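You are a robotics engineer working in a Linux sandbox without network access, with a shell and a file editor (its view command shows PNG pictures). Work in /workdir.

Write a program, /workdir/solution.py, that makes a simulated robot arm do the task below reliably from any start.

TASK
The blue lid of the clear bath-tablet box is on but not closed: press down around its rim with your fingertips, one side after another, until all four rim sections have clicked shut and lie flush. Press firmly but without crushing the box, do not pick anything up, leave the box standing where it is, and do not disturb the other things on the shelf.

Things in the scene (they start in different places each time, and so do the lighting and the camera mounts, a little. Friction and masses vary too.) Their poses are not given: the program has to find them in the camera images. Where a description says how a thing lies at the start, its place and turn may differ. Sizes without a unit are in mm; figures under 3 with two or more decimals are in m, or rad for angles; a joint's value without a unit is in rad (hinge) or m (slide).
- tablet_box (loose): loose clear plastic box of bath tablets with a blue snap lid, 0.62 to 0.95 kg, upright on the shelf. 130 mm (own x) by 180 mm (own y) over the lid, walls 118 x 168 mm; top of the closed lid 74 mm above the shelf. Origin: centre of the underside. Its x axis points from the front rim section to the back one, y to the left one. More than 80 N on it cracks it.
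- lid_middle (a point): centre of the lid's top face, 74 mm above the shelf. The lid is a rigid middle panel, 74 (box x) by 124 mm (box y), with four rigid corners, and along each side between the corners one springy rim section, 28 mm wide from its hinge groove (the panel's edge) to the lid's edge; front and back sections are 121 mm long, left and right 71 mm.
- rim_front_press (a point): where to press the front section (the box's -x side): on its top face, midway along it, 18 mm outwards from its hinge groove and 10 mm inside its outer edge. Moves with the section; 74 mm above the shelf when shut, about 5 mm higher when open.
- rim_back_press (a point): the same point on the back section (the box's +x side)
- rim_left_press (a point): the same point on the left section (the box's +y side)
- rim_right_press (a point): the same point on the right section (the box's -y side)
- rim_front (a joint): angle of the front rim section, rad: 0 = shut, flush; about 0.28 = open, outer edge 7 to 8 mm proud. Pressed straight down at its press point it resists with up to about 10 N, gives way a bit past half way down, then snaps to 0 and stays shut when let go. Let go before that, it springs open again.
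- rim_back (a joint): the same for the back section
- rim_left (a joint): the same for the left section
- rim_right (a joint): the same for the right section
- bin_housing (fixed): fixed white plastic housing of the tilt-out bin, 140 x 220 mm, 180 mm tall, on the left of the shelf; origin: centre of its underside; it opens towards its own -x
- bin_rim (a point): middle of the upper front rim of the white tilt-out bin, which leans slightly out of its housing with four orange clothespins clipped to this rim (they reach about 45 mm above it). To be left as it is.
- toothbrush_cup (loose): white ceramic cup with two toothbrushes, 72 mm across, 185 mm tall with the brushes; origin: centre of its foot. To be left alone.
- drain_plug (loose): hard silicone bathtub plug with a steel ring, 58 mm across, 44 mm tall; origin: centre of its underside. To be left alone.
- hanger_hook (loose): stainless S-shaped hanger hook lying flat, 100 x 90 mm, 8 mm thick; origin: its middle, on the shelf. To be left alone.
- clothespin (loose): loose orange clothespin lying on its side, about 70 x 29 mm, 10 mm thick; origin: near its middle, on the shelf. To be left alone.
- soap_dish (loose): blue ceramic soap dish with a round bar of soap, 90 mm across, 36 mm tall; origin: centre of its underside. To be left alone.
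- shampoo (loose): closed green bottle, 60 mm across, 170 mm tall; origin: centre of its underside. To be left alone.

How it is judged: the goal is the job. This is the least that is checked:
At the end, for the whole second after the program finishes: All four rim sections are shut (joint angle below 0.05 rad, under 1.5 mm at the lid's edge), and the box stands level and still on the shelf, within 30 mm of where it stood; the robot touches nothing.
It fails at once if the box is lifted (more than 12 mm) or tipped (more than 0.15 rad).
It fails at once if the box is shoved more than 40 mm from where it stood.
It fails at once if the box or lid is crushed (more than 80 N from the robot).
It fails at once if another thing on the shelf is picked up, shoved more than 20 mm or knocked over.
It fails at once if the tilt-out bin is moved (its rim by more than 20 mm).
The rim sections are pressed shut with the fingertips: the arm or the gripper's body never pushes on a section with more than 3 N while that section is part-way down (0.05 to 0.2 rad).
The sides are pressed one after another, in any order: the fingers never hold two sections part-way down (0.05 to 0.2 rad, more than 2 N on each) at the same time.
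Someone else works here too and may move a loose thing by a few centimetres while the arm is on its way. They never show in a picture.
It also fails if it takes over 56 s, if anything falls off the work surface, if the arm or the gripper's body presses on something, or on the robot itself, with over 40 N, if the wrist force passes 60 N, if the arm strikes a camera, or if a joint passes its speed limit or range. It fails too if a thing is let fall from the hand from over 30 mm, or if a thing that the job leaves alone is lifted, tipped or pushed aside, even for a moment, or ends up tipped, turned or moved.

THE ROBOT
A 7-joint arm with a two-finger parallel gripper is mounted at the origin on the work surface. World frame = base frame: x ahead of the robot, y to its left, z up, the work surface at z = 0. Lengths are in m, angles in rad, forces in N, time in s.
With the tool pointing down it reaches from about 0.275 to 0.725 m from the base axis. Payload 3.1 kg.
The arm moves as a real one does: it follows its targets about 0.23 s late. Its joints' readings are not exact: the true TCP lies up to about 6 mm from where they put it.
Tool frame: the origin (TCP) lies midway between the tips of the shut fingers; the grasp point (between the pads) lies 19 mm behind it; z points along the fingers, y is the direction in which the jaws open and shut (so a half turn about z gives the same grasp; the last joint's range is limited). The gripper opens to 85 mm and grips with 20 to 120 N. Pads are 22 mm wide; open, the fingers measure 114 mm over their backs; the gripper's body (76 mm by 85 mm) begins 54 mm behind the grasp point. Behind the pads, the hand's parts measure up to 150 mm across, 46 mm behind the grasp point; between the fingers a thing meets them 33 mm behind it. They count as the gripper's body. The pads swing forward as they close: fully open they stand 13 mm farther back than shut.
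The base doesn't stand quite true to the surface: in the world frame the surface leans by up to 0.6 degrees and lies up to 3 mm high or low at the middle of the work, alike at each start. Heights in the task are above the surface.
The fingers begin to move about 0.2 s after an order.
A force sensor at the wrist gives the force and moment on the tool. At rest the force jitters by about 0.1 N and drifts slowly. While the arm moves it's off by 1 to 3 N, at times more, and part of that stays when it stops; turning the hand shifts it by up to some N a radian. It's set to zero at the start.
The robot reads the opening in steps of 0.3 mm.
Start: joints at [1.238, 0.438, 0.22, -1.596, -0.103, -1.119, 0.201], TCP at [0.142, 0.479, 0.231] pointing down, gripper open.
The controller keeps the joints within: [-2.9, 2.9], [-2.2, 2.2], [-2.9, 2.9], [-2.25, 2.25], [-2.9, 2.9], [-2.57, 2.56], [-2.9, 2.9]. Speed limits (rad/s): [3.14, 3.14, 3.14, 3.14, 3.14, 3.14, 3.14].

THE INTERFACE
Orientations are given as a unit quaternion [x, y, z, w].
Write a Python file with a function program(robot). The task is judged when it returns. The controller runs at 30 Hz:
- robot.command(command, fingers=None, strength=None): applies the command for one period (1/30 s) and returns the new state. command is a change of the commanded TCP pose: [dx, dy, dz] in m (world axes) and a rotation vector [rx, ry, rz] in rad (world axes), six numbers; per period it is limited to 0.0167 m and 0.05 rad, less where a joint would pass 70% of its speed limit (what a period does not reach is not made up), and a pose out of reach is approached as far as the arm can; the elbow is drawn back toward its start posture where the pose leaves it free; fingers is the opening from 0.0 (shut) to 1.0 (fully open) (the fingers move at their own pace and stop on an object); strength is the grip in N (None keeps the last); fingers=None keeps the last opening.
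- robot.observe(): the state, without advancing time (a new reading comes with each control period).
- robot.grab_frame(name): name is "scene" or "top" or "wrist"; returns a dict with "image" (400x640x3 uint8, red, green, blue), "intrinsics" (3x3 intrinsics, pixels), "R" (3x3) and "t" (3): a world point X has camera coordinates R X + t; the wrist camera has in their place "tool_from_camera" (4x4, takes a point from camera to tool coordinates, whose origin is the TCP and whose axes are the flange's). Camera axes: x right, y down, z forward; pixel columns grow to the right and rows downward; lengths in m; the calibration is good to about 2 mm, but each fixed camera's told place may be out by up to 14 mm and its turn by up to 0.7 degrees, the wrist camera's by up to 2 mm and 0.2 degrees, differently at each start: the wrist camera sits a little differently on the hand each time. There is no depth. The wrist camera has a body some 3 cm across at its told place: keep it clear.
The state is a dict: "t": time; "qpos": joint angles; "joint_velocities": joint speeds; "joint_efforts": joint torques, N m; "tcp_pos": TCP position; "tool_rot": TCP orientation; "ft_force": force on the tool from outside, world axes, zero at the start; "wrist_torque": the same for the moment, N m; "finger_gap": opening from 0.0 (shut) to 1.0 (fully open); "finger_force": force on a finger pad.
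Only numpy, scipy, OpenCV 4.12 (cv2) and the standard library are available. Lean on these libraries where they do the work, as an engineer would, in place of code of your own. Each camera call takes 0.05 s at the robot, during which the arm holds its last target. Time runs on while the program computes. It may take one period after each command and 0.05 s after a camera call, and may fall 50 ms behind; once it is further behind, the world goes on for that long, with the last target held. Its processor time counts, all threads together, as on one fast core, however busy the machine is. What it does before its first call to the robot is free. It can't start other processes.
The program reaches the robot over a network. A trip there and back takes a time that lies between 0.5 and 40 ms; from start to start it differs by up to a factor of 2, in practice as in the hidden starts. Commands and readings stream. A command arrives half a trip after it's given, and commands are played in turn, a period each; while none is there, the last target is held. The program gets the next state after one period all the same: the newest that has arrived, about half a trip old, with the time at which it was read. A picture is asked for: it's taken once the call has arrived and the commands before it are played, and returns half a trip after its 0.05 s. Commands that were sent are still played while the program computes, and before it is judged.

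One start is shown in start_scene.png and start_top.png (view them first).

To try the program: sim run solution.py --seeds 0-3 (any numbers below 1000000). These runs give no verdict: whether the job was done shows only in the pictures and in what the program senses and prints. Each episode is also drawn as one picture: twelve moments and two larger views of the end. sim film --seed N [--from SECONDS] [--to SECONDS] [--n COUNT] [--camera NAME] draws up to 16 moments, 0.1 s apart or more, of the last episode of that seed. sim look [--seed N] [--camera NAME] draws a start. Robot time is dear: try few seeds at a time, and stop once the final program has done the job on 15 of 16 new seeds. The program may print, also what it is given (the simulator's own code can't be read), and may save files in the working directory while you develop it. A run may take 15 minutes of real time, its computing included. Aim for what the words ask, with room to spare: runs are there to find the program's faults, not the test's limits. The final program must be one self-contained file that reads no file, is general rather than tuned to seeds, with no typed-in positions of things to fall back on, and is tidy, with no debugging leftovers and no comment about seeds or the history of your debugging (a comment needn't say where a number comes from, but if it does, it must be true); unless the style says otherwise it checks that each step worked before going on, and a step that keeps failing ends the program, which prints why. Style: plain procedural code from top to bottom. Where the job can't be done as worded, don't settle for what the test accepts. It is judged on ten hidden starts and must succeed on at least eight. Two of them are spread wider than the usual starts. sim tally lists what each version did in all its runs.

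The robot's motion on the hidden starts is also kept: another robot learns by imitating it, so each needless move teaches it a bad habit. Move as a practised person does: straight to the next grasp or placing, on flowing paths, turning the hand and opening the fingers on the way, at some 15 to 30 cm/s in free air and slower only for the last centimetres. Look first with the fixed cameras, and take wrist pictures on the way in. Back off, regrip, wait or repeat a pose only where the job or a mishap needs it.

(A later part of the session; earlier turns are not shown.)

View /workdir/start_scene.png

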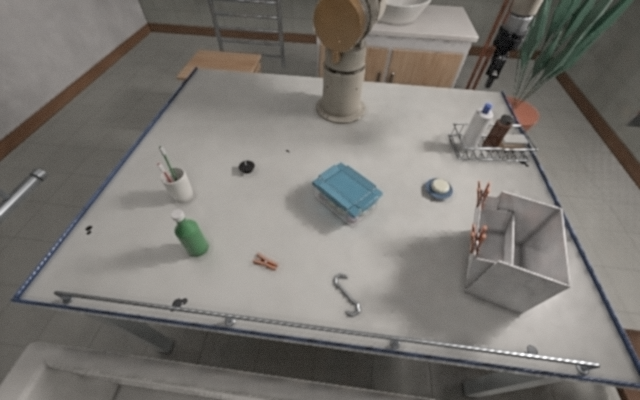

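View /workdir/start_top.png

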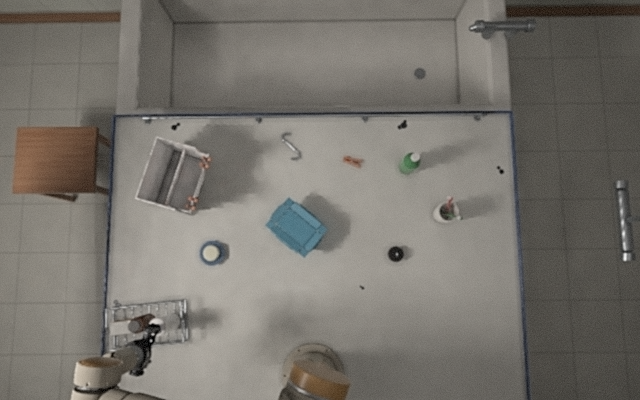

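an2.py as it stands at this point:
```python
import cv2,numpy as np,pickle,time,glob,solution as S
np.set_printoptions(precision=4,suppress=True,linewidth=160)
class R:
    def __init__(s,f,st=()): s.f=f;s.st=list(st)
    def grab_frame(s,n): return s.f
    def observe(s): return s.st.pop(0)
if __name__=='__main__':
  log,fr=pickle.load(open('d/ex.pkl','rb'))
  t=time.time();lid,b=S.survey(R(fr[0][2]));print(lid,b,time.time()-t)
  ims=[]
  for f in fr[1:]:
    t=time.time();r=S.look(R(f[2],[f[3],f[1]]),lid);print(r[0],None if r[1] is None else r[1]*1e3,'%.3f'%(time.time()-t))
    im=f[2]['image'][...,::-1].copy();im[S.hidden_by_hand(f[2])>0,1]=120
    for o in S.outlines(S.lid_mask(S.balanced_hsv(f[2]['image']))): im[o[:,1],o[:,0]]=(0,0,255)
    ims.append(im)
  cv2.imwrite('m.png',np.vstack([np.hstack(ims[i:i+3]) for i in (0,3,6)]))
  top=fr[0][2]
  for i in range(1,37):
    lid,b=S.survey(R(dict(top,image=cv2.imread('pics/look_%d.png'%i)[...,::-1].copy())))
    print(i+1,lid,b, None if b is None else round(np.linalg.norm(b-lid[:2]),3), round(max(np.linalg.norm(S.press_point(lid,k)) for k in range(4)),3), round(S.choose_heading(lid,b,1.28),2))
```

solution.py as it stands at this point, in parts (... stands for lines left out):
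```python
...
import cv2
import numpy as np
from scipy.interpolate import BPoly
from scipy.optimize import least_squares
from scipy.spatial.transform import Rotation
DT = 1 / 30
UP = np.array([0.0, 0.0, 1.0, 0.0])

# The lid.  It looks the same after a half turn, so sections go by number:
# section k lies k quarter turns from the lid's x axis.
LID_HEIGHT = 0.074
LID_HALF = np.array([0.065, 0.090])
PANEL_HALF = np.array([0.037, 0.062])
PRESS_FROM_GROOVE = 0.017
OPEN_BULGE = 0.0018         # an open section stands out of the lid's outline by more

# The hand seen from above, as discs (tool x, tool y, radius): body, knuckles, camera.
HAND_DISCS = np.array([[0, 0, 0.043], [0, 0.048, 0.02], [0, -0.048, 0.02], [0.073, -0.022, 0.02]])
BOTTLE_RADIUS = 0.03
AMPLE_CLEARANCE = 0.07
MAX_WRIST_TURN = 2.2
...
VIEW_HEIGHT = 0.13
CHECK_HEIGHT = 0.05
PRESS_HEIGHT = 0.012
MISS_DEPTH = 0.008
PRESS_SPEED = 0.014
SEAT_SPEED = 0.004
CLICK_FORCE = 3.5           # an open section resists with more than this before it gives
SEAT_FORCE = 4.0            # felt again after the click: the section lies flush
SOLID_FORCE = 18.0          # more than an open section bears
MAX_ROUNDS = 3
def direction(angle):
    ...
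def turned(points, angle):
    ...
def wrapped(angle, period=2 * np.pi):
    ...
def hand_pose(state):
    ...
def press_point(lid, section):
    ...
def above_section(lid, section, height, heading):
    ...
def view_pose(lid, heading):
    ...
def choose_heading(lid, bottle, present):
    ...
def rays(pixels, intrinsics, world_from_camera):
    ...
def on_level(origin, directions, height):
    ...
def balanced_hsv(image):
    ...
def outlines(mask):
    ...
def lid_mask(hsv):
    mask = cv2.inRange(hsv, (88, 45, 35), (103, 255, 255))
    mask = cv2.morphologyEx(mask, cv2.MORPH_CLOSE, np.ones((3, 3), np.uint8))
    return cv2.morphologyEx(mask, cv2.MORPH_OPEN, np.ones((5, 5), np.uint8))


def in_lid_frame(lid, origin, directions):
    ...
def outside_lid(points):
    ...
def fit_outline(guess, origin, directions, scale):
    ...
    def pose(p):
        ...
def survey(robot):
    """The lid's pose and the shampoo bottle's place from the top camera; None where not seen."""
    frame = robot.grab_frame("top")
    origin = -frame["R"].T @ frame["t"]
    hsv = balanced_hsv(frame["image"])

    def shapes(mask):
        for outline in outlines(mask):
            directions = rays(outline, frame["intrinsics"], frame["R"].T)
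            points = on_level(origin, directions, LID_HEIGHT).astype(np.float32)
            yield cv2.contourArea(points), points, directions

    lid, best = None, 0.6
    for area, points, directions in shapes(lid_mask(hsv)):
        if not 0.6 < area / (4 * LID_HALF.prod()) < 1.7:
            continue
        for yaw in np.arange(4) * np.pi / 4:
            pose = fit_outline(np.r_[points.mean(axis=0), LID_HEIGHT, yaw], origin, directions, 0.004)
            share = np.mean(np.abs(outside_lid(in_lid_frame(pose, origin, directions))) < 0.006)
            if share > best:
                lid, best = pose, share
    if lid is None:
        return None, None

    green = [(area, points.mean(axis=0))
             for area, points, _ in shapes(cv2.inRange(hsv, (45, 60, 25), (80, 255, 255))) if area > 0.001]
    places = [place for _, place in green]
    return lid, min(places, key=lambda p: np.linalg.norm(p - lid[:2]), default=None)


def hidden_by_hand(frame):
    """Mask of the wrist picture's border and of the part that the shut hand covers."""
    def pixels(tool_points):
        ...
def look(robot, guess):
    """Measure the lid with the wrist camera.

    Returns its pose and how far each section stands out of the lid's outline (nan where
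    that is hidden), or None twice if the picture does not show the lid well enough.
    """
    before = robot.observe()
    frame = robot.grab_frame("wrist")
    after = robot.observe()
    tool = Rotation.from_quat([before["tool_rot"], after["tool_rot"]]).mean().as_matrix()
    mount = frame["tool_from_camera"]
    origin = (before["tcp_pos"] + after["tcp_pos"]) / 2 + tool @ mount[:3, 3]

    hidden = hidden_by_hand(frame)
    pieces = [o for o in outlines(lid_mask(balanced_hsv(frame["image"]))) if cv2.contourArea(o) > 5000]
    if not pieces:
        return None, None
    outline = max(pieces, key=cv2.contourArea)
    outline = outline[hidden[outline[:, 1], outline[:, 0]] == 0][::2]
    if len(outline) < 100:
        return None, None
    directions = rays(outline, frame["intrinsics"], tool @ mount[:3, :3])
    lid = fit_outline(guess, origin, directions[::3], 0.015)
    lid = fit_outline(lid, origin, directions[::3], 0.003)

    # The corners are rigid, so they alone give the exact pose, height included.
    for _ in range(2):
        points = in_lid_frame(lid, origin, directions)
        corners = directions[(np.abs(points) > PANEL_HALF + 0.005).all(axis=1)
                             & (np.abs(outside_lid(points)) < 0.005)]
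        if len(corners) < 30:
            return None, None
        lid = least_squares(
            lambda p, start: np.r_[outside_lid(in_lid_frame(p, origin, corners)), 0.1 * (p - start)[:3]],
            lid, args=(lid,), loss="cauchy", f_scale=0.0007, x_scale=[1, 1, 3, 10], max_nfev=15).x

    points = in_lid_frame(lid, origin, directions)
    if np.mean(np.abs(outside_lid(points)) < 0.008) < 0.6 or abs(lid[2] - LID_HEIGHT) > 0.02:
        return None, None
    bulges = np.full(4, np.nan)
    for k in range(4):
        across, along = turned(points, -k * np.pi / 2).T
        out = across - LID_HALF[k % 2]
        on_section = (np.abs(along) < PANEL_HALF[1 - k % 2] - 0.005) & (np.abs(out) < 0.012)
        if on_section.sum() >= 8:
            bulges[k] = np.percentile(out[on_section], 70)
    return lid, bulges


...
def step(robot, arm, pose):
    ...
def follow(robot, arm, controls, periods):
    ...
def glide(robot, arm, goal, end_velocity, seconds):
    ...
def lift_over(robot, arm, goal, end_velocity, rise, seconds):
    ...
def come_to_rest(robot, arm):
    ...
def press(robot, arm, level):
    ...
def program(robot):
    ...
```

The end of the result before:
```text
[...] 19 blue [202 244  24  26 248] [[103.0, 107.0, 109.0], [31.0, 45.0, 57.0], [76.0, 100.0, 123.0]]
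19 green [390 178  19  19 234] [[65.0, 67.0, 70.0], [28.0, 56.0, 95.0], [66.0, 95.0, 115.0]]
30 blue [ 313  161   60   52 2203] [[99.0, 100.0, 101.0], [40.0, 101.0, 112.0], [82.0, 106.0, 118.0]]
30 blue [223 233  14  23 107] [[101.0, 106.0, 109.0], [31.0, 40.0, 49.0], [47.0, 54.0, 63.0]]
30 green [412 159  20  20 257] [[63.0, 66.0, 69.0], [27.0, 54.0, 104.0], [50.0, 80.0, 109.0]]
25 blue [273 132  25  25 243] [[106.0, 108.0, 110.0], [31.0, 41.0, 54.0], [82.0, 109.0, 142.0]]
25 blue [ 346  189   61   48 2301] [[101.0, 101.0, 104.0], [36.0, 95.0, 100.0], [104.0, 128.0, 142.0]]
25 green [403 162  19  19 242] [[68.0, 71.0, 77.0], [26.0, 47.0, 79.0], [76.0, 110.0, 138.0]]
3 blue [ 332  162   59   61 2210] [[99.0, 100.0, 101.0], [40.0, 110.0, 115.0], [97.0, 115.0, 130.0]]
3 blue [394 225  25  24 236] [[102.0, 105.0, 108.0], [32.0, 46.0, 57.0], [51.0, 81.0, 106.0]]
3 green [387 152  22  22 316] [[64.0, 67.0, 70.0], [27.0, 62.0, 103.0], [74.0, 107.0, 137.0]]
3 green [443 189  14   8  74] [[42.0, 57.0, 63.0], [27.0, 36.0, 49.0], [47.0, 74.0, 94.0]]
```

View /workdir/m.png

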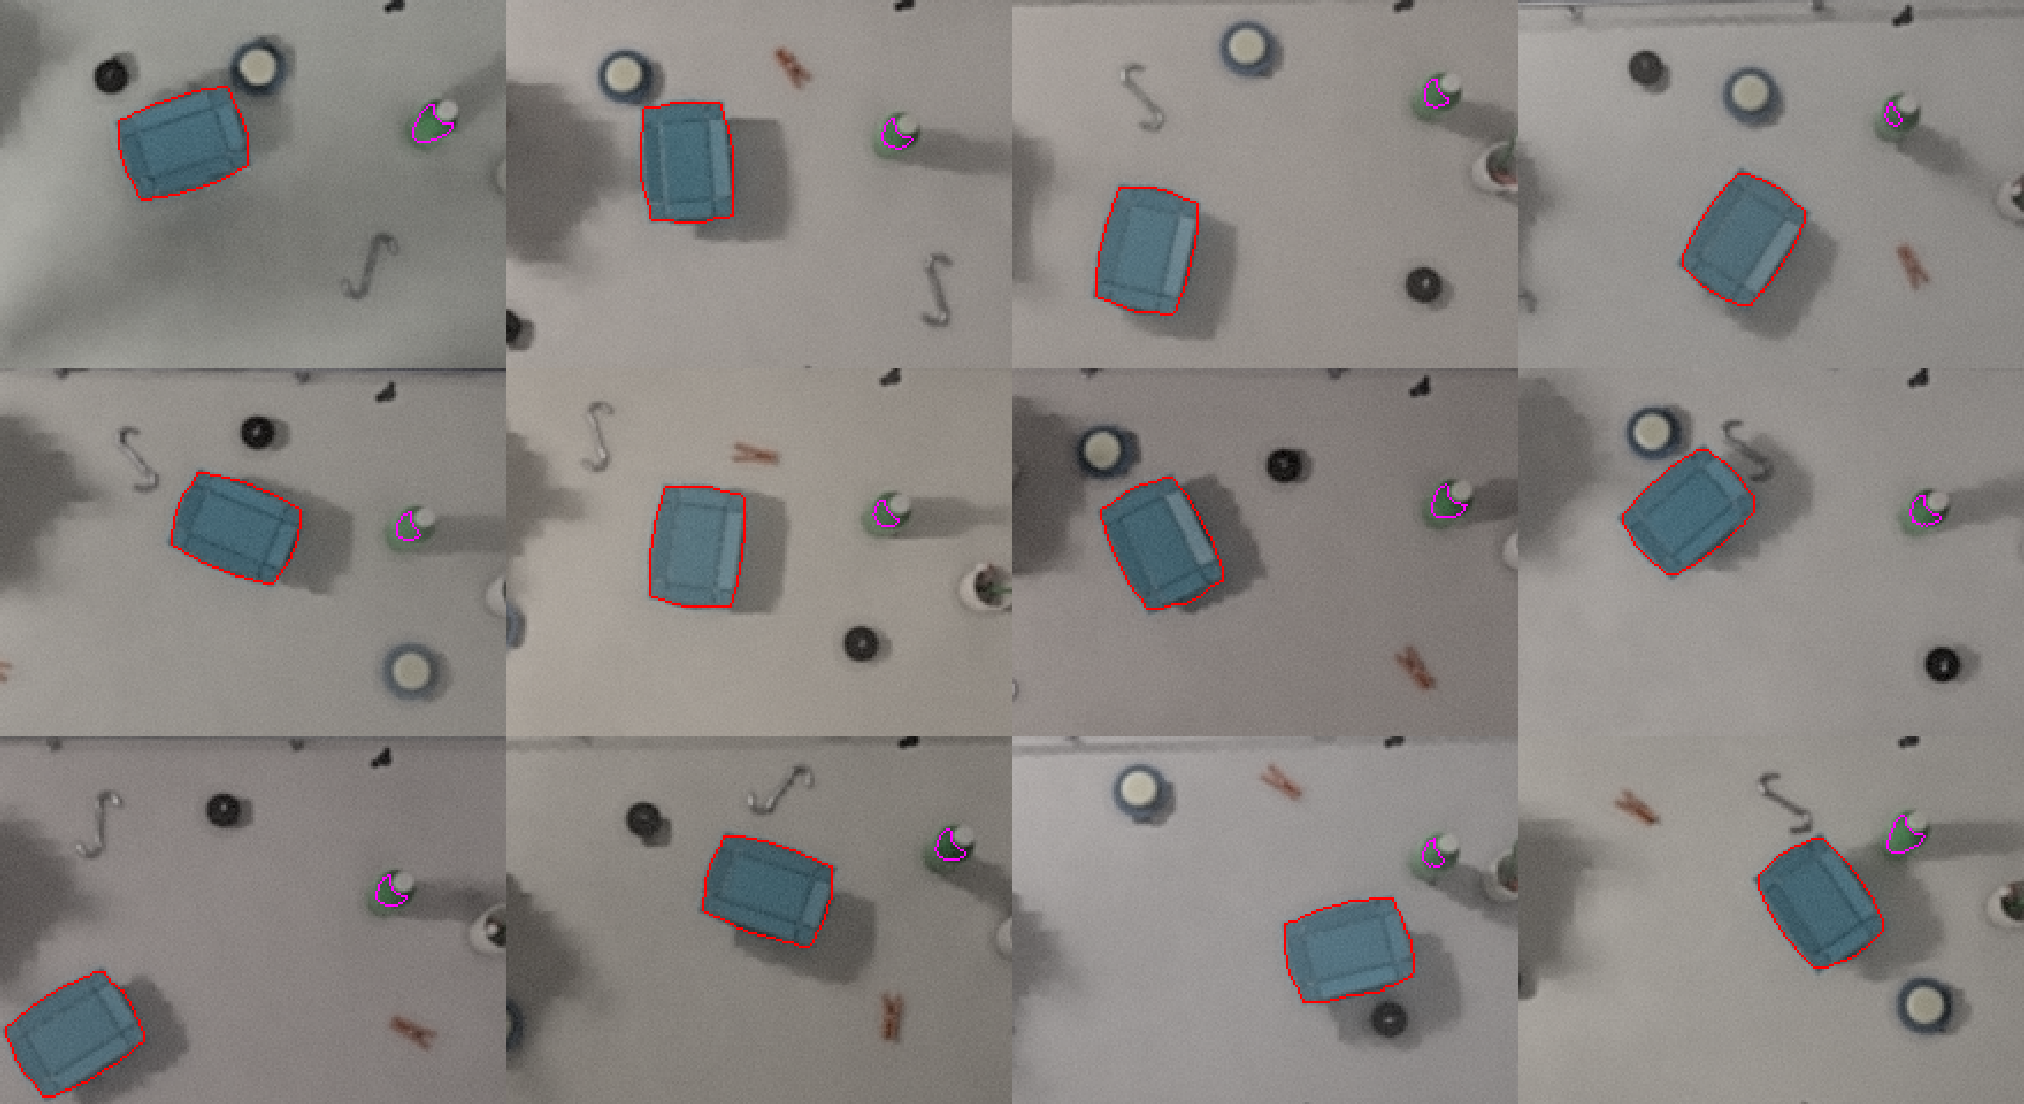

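```bash
cd /workdir; python3 - <<'E'
s=open('solution.py').read()
def rep(a,b):
    global s
    assert s.count(a)==1,a
    s=s.replace(a,b)
rep('''    mask = cv2.inRange(hsv, (88, 45, 35), (103, 255, 255))
''','''    """Pixels of the prevailing blue, which is the lid's; the soap dish has another hue."""
    hues = hsv[::2, ::2, 0][cv2.inRange(hsv[::2, ::2], (88, 65, 60), (112, 255, 255)) > 0]
    hue = int(np.median(hues)) if len(hues) else 100
    mask = cv2.inRange(hsv, (hue - 10, 45, 35), (hue + 4, 255, 255))
''')
rep('''    lid, best = None, 0.6
''','''    lid, best = None, 0.01
''')
rep('''            share = np.mean(np.abs(outside_lid(in_lid_frame(pose, origin, directions))) < 0.006)
            if share > best:
                lid, best = pose, share
''','''            misfit = np.abs(outside_lid(in_lid_frame(pose, origin, directions))).mean()
            if misfit < best:
                lid, best = pose, misfit
''')
rep('''    green = [(area, points.mean(axis=0))
             for area, points, _ in shapes(cv2.inRange(hsv, (45, 60, 25), (80, 255, 255))) if area > 0.001]
    places = [place for _, place in green]
''','''    green = cv2.inRange(hsv, (50, 30, 25), (84, 255, 255))
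    places = [points.mean(axis=0) for area, points, _ in shapes(green) if area > 0.0012]
''')
rep("np.r_[outside_lid(in_lid_frame(p, origin, corners)), 0.1 * (p - start)[:3]],","np.r_[outside_lid(in_lid_frame(p, origin, corners)) + CORNER_INSET,\n                                   0.1 * (p - start)[:3]],")
rep("PRESS_FROM_GROOVE =","CORNER_INSET = 0.0015       # the corners end a little short of the sections' edges\nPRESS_FROM_GROOVE =")
open('solution.py','w').write(s)
E
python3 an2.py
cat > wrap.py <<'E'

import pickle as _pk, os as _os, time as _tm
_prog,_look,_press,_survey=program,look,press,survey
_L={'log':[],'fr':[],'ev':[]}
class _R:
    def __init__(s,r): s.r=r
    def observe(s): return s.r.observe()
    def grab_frame(s,n):
        a=s.r.observe();f=s.r.grab_frame(n);_L['fr'].append((n,s.r.observe(),f,a));return f
    def command(s,c,**k):
        st=s.r.command(c,**k);_L['log'].append((np.array(c),st));return st
def survey(r):
    o=_survey(r);print('top',o);return o
def look(r,g):
    o=_look(r,g);print('t%.1f look'%r.observe()['t'],None if o[0] is None else ((o[0]*1e3).round(1),(o[1]*1e3).round(1)));return o
def press(r,arm,level):
    i=len(_L['log']);o=_press(r,arm,level);st=r.observe()
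    F=np.array([s['ft_force'][2] for c,s in _L['log'][i:]])
    print('t%.1f press lvl %.1f stop %s'%(st['t'],level*1e3,o and round(o*1e3,1)),'xyerr',((st['tcp_pos']-arm['pose'][:3])*1e3).round(1),'n',len(F),'F',' '.join('%.0f'%f for f in F[::2]))
    return o
def program(robot):
    np.set_printoptions(precision=4,suppress=True,linewidth=200)
    _prog(_R(robot))
    n='/workdir/d/r%d.pkl'%int(_L['fr'][0][2]['image'].sum()%1e6);print(n)
    _pk.dump(_L,open(n,'wb'))
E
cat solution.py wrap.py > dev.py; sim run dev.py --seeds 1,3,22
```

```text
[0.5469 0.0064 0.074  1.0015] [ 0.7239 -0.384 ] 0.02216172218322754
[0.545  0.0114 0.074  1.0114] [5.0332 2.7205 3.8254 4.3023] 0.011
[0.5437 0.0128 0.074  1.0194] [4.9458 2.9186 3.8169 4.7394] 0.011
[0.5436 0.0129 0.0731 1.0188] [4.7709 3.13   3.4739 4.2798] 0.011
[0.5436 0.013  0.0741 1.0184] [4.6961    nan 3.4087 4.3861] 0.012
[0.5444 0.0143 0.0752 1.0179] [5.1909    nan 5.8292 5.1651] 0.014
[0.543  0.0134 0.0732 1.0158] [0.911     nan 3.5315    nan] 0.012
[0.5436 0.0126 0.0753 1.0208] [-0.1415     nan  3.7763  4.9648] 0.011
[0.5483 0.0097 0.0747 1.0256] [   nan    nan    nan 3.5975] 0.011
[0.544  0.013  0.0742 1.0189] [0.4354 0.3427 0.4613 0.2626] 0.011
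2 [ 0.5123 -0.1009  0.074   0.866 ] [ 0.6949 -0.4124] 0.361 0.592 0.87
3 [ 0.6387 -0.1877  0.074   2.1682] [ 0.7428 -0.3175] 0.166 0.719 0.6
4 [0.5064 0.0897 0.074  2.1369] [ 0.7365 -0.3462] 0.493 0.588 0.57
5 [0.5909 0.0528 0.074  1.2454] [ 0.7389 -0.3394] 0.419 0.666 1.25
6 [0.6284 0.0349 0.074  0.3768] [ 0.6339 -0.3106] 0.346 0.681 1.95
7 [ 0.4697  0.0563  0.074  -0.2469] [ 0.7289 -0.3792] 0.507 0.524 1.32
8 [ 0.5374  0.0262  0.074  -0.0869] [ 0.6899 -0.3496] 0.406 0.592 1.48
9 [ 0.6003 -0.0703  0.074   2.0509] [ 0.7017 -0.3497] 0.297 0.671 2.05
10 [ 0.5857 -0.1433  0.074   0.0483] [ 0.7101 -0.3636] 0.253 0.655 1.62
11 [ 0.6464 -0.0027  0.074   1.647 ] [ 0.6873 -0.323 ] 0.323 0.725 1.65
12 [0.6082 0.0928 0.074  0.958 ] [ 0.7123 -0.3427] 0.448 0.674 0.96
13 [0.5099 0.0669 0.074  1.3569] [ 0.75   -0.3774] 0.505 0.589 1.36
14 [ 0.5192 -0.045   0.074   1.6656] [ 0.6607 -0.3234] 0.312 0.599 1.67
15 [ 0.5271 -0.0709  0.074   0.9972] [ 0.7163 -0.3042] 0.3 0.604 1.0
16 [ 0.5583 -0.006   0.074   1.8394] [ 0.6967 -0.3927] 0.411 0.635 1.84
17 [ 0.5065 -0.1463  0.074   0.449 ] [ 0.7208 -0.3841] 0.32 0.583 0.45
18 [ 0.6123 -0.0455  0.074   0.8223] [ 0.743  -0.3354] 0.318 0.678 0.82
19 [0.4361 0.1569 0.074  0.5601] [ 0.654  -0.3223] 0.526 0.516 0.56
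20 [ 0.65   -0.0875  0.074   2.7694] [ 0.6471 -0.3501] 0.263 0.708 1.2
21 [ 0.6205 -0.0182  0.074   1.454 ] [ 0.669  -0.3073] 0.293 0.699 1.45
22 [ 0.6764 -0.0059  0.074   0.3201] [ 0.7038 -0.3869] 0.382 0.728 1.89
23 [0.6241 0.0463 0.074  2.0495] [ 0.6868 -0.3927] 0.443 0.699 2.05
24 [ 0.4953 -0.0897  0.074   0.5509] [ 0.6722 -0.3256] 0.295 0.559 0.55
25 [ 0.566  -0.2409  0.074   0.2521] [ 0.7131 -0.3724] 0.197 0.666 0.25
26 [ 0.5027 -0.0474  0.074   1.609 ] [ 0.7445 -0.3831] 0.414 0.583 1.61
27 [0.6742 0.0143 0.074  0.7266] [ 0.6724 -0.3466] 0.361 0.728 0.73
28 [ 0.4772  0.104   0.074  -0.657 ] [ 0.7007 -0.3003] 0.462 0.551 0.91
29 [ 0.5198 -0.0053  0.074   1.9036] [ 0.6812 -0.3828] 0.411 0.595 1.9
30 [ 0.6593 -0.1268  0.074  -0.3138] [ 0.7242 -0.4049] 0.286 0.725 1.26
31 [ 0.4714 -0.0435  0.074   2.0164] [ 0.6983 -0.4299] 0.448 0.543 2.02
32 [ 0.566  -0.0976  0.074  -0.1782] [ 0.7173 -0.4114] 0.348 0.628 1.39
33 [0.6049 0.0126 0.074  1.0642] [ 0.7397 -0.3527] 0.389 0.675 1.06
34 [ 0.5151 -0.049   0.074   0.3014] [ 0.6438 -0.4002] 0.374 0.568 1.87
35 [ 0.5541 -0.1427  0.074   1.2455] [ 0.6899 -0.3191] 0.223 0.651 1.25
36 [ 0.545  -0.1159  0.074  -0.6072] [ 0.7004 -0.3683] 0.296 0.607 0.96
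37 [ 0.6398 -0.1045  0.074   1.7143] [ 0.6902 -0.354 ] 0.255 0.724 1.71
seed 1: ran (15.17 s)
  peaks (forces smoothed over 0.04 s; joint_speed as a share of its limit): {'wrist_N': 12.84, 'joint_speed': 0.27}
  printed:
    top (array([0.5511, 0.1566, 0.074 , 1.5814]), array([ 0.7139, -0.3599], dtype=float32))
    t2.6 look (array([ 559.5,  140.5,   72.9, 1580. ]), array([5.7, 4.4, nan, 3.3]))
    t3.5 look (array([ 559.6,  140.8,   71.6, 1578.6]), array([1.6, 3.6, 3.1, 3.7]))
    t5.1 press lvl 71.6 stop 74.1 xyerr [ 0.7 -0.4  1.6] n 28 F -1 0 0 0 0 0 3 5 7 7 4 0 0 0
    t7.5 press lvl 74.1 stop 74.5 xyerr [1.2 1.5 1.9] n 41 F -0 -0 0 -0 0 0 0 -0 -0 0 2 5 7 8 8 4 -0 -0 0 2 5
    t10.0 press lvl 74.5 stop 73.8 xyerr [ 0.7 -0.   1.4] n 46 F -0 -0 -1 0 -0 0 0 0 -0 -0 0 4 8 9 8 3 -0 0 0 0 0 1 4
    t12.4 press lvl 73.8 stop 73.4 xyerr [ 0.8 -0.1  1.4] n 43 F 2 0 -0 -0 -0 1 0 -0 -0 0 3 7 9 7 0 0 0 -0 0 0 1 5
    t13.9 look (array([ 559.6,  141.3,   73.4, 1587.7]), array([0.7, 0.7, 0. , 0.2]))
    All four rim sections are shut.
    /workdir/d/r870242.pkl
seed 3: ran (20.71 s)
  peaks (forces smoothed over 0.04 s; joint_speed as a share of its limit): {'wrist_N': 24.15, 'joint_speed': 0.25}
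  printed:
    top (array([ 0.616 , -0.2027,  0.074 ,  2.174 ]), array([ 0.7232, -0.3333], dtype=float32))
    t3.9 look (array([ 616.7, -184.6,   74.3, 2178.9]), array([5.1, nan, 3.7, 1.6]))
    t4.7 look (array([ 617.5, -184.4,   73.7, 2173.4]), array([5. , 2.6, 2.7, nan]))
    t6.5 press lvl 73.7 stop 74.8 xyerr [0.8 0.1 1.3] n 32 F 0 -1 -0 -0 0 0 -0 -0 3 6 8 8 5 -0 -0 -0
    t8.7 press lvl 74.8 stop 75.4 xyerr [2.3 2.5 1.7] n 38 F 0 -1 -0 -0 -0 -0 0 0 -0 0 3 5 8 9 8 1 -1 3 3
    t11.0 press lvl 75.4 stop 75.5 xyerr [0.8 0.7 1.6] n 41 F 0 0 -0 -0 -0 -0 -0 -0 0 0 4 6 8 8 4 -0 -1 -0 1 3 5
    t13.5 press lvl 75.5 stop 74.9 xyerr [ 0.6 -1.   1.5] n 46 F -0 -0 -0 0 0 -0 -0 -0 0 -0 0 0 -0 7 10 8 3 -1 0 -0 0 0 3
    t15.0 look (array([ 617.9, -184.4,   75.7, 2200.2]), array([0.3, nan, 0.7, 0.1]))
    t15.8 look (array([ 617.5, -185.4,   73.6, 2191.3]), array([ 1. ,  0.2, -0. ,  nan]))
    t17.9 press lvl 73.6 stop 74.6 xyerr [ 0.8 -0.2  2.7] n 43 F -0 -0 0 -0 -1 -0 0 0 0 -0 0 -1 -0 -0 -0 0 4 8 11 14 16 19
    t19.4 look (array([ 617.9, -184.3,   75.7, 2200. ]), array([0.3, 0. , 0.7, 0. ]))
    All four rim sections are shut.
    /workdir/d/r476661.pkl
seed 22: ran (16.1 s)
  peaks (forces smoothed over 0.04 s; joint_speed as a share of its limit): {'wrist_N': 11.84, 'joint_speed': 0.3}
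  printed:
    top (array([ 0.6533, -0.003 ,  0.074 ,  0.3118]), array([ 0.6769, -0.3815], dtype=float32))
    t3.5 look (array([657.5,   4.5,  73.1, 326.4]), array([3.6, 5.1, 5.1, nan]))
    t4.4 look (array([659.3,   5.5,  74.2, 299.4]), array([0.9, nan, 6.3, 2.9]))
    t6.1 press lvl 74.2 stop 75.4 xyerr [ 0.2 -1.5  1.3] n 31 F -0 -0 -0 -1 0 0 0 2 5 6 7 6 2 -0 -0 4
    t8.5 press lvl 75.4 stop 75.4 xyerr [0.6 0.7 1.6] n 42 F -0 1 -0 0 -0 -0 0 0 0 1 3 6 8 8 7 3 0 0 2 2 3
    t11.0 press lvl 75.4 stop 74.7 xyerr [ 0.8 -0.3  1.5] n 46 F 0 -0 0 -0 0 0 0 -0 0 0 1 1 -0 7 9 9 7 3 -0 0 0 0 3
    t13.3 press lvl 74.7 stop 74.7 xyerr [ 0.8 -0.8  1.5] n 41 F 0 -0 -0 0 0 0 0 0 0 1 2 6 10 11 5 -0 0 0 -0 3 6
    t14.8 look (array([656.6,   6.6,  74.1, 337. ]), array([0.6, 0.1, 0.5, 0.8]))
    All four rim sections are shut.
    /workdir/d/r719044.pkl
seed 1 drawn, picture: /workdir/pics/film_6_1.png
seed 3 drawn, picture: /workdir/pics/film_6_3.png
seed 22 drawn, picture: /workdir/pics/film_6_22.png
3 run
```

```bash
cd /workdir; cat > an4.py <<'E'
import cv2,numpy as np,pickle,sys,solution as S
from an2 import R
from scipy.spatial.transform import Rotation as Ro
rows=[]
for n in sys.argv[1:]:
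    L=pickle.load(open(n,'rb'));lid,b=S.survey(R(L['fr'][0][2]));ims=[]
    for f in [f for f in L['fr'] if f[0]=='wrist'][:3]:
        r=S.look(R(f[2],[f[3],f[1]]),lid);print(r[0],None if r[1] is None else r[1]*1e3,'dt %.3f'%(f[1]['t']-f[3]['t']),S.hand_pose(f[3]),S.hand_pose(f[1]),Ro.from_quat(f[1]['tool_rot']).as_matrix()[:2,2])
        im=f[2]['image'][...,::-1].copy();im[S.hidden_by_hand(f[2])>0,2]//=2
        for o in S.outlines(S.lid_mask(S.balanced_hsv(f[2]['image']))): im[o[:,1],o[:,0]]=(0,0,255)
        ims.append(im)
    rows.append(np.hstack(ims+[im*0]*(3-len(ims))))
cv2.imwrite('m.png',np.vstack(rows))
E
python3 an4.py d/r870242.pkl d/r476661.pkl d/r719044.pkl
```

View /workdir/m.png

View /workdir/pics/film_6_3.png

```text
[0.5595 0.1405 0.0729 1.58  ] [5.6515 4.4051    nan 3.3309] dt 0.067 [0.518  0.1533 0.2224 1.5658] [0.5225 0.1473 0.2178 1.5706] [ 0.0002 -0.0002]
[0.5596 0.1408 0.0716 1.5786] [1.5897 3.5868 3.0982 3.6801] dt 0.067 [0.5566 0.0949 0.1447 1.5802] [0.5582 0.0914 0.1381 1.58  ] [-0.0002 -0.0002]
[0.5596 0.1413 0.0734 1.5877] [0.7362 0.7027 0.0189 0.1958] dt 0.067 [0.5592 0.1071 0.2011 1.5818] [0.5595 0.1066 0.2012 1.5817] [-0.0004  0.0005]
[ 0.6167 -0.1846  0.0743  2.1789] [5.1479    nan 3.7409 1.6038] dt 0.067 [ 0.5725 -0.184   0.2201  0.6098] [ 0.5723 -0.1895  0.2155  0.607 ] [-0.0035  0.0013]
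[ 0.6175 -0.1844  0.0737  2.1734] [4.9565 2.5774 2.6736    nan] dt 0.067 [ 0.5573 -0.2253  0.1489  0.6019] [ 0.5554 -0.2273  0.1414  0.6019] [-0.0007 -0.0002]
[ 0.6179 -0.1844  0.0757  2.2002] [0.2691    nan 0.7378 0.1372] dt 0.075 [ 0.5894 -0.2022  0.2014  0.6028] [ 0.5893 -0.2028  0.2023  0.6031] [-0.001   0.0012]
[0.6575 0.0045 0.0731 0.3264] [3.6443 5.0602 5.0966    nan] dt 0.067 [ 0.633  -0.0011  0.2199  1.8684] [ 0.6379 -0.0071  0.2159  1.8731] [0.0032 0.0003]
[0.6593 0.0055 0.0742 0.2994] [0.9396    nan 6.3277 2.8524] dt 0.067 [ 0.6778 -0.0632  0.1443  1.8819] [ 0.68   -0.0661  0.1378  1.8817] [-0.0008  0.0001]
[0.6566 0.0066 0.0741 0.337 ] [0.6177 0.1171 0.4509 0.8137] dt 0.067 [ 0.67   -0.0274  0.2034  1.8827] [ 0.6701 -0.0276  0.2037  1.8827] [-0.0001 -0.0006]
```

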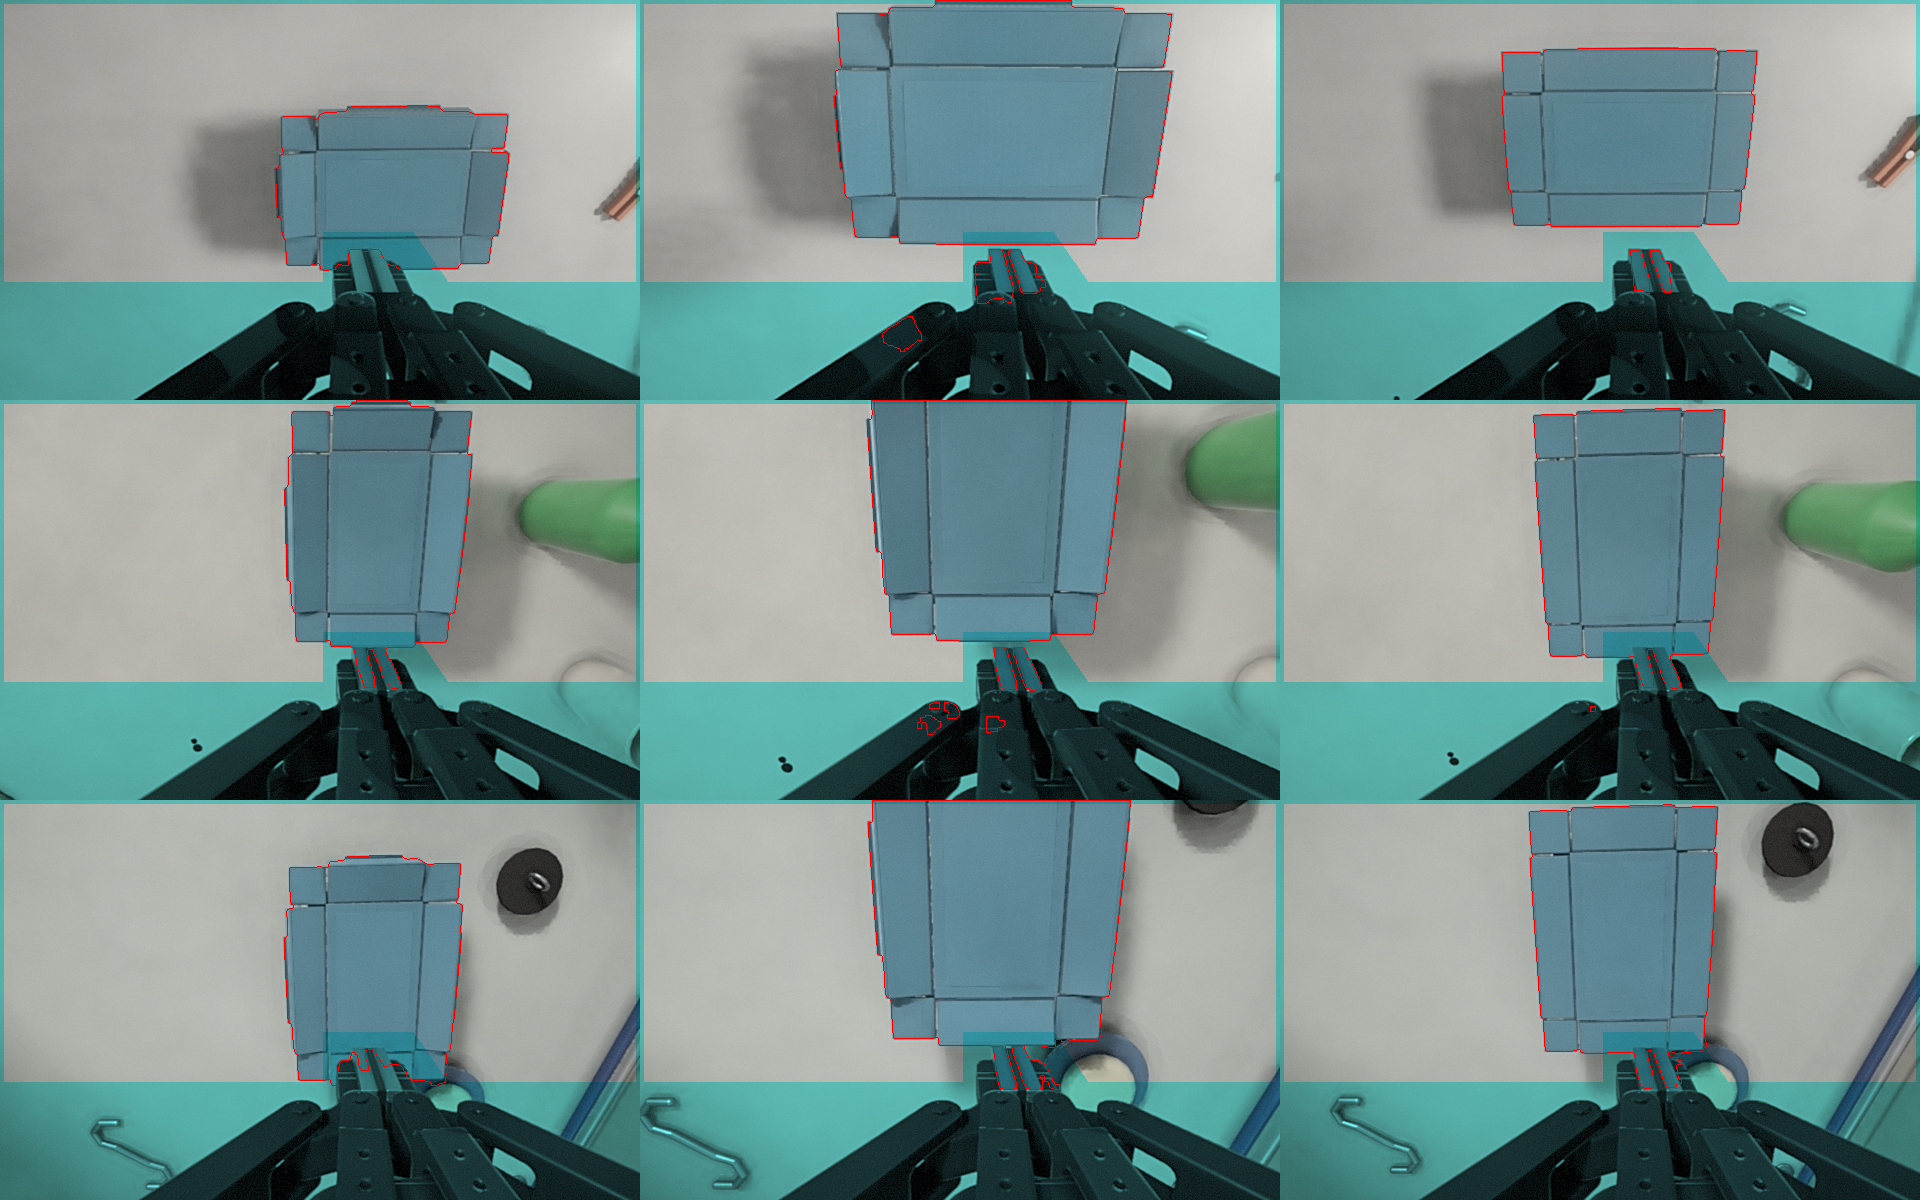

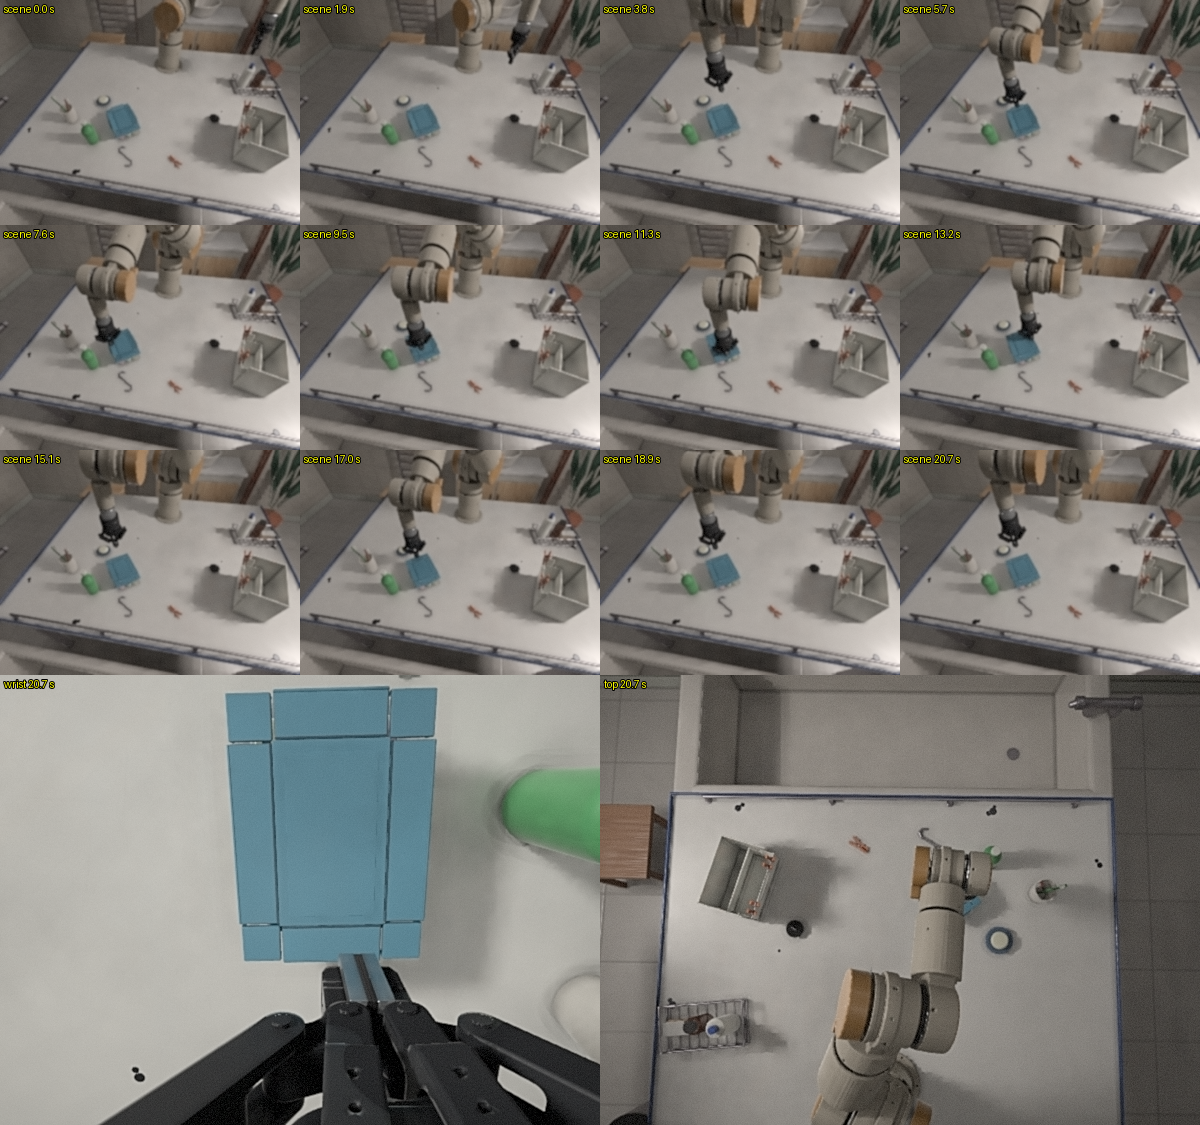

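```bash
cd /workdir; cat > an5.py <<'E'
import numpy as np,pickle,sys,solution as S,cv2
np.set_printoptions(precision=2,suppress=True,linewidth=160)
ims=[]
for n in sys.argv[1:]:
    L=pickle.load(open(n,'rb'));st=[s for c,s in L['log']];C=np.cumsum([c for c,s in L['log']],0);C=C[:,:3]+L['fr'][0][3]['tcp_pos']
    t=np.array([s['t'] for s in st]);P=np.array([s['tcp_pos'] for s in st]);F=np.array([s['ft_force'] for s in st]);Q=np.array([s['qpos'] for s in st])
    print(n,'q end',Q[-1],'head',S.hand_pose(st[-1])[3],'az',np.arctan2(P[-1,1],P[-1,0]),'qmin',Q.min(0),'qmax',Q.max(0))
    im=np.full((440,1900,3),255,'u1')
    def pl(y,y0,k,col,x=t): cv2.polylines(im,[np.int32(np.c_[x*120,y0-y*k])],0,col,1)
    v=np.linalg.norm(np.diff(P,axis=0),axis=1)/np.maximum(np.diff(t),1e-3)
    for y0 in (120,260,400): pl(t*0,y0,0,(200,200,200))
    pl(v,120,330,(0,0,0),t[1:]);pl(P[:,2]-.074,120,1500,(0,150,0))
    E=np.clip((P-C)*1e3,-6,6);pl(E[:,0],260,10,(0,0,255));pl(E[:,1],260,10,(255,0,0))
    for k,c in enumerate(((0,0,255),(255,0,0),(0,0,0))): pl(F[:,k],400,6,c)
    ims.append(im)
cv2.imwrite('m.png',np.vstack(ims))
E
python3 an5.py d/r870242.pkl d/r476661.pkl d/r719044.pkl
```

View /workdir/m.png

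```text
d/r870242.pkl q end [ 0.12  0.61  0.28 -1.4  -0.17 -1.16 -1.17] head 1.581842697358067 az 0.18924020925796248 qmin [ 0.12  0.36  0.12 -1.75 -0.31 -1.16 -1.21] qmax [ 1.24  0.94  0.34 -1.16 -0.05 -0.72  0.2 ]
d/r476661.pkl q end [-0.45  0.72  0.37 -1.19 -0.25 -1.28 -0.69] head 0.6026166282489411 az -0.3366100475162028 qmin [-0.48  0.26 -0.08 -1.81 -0.4  -1.28 -0.82] qmax [ 1.24  1.03  0.44 -0.93  0.03 -0.94  0.2 ]
d/r719044.pkl q end [-0.16  0.83  0.46 -0.96 -0.34 -1.42 -1.67] head 1.8827089291407095 az -0.04086413783934028 qmin [-0.2   0.34  0.11 -1.72 -0.45 -1.42 -1.73] qmax [ 1.24  1.07  0.49 -0.85 -0.05 -0.96  0.2 ]
```

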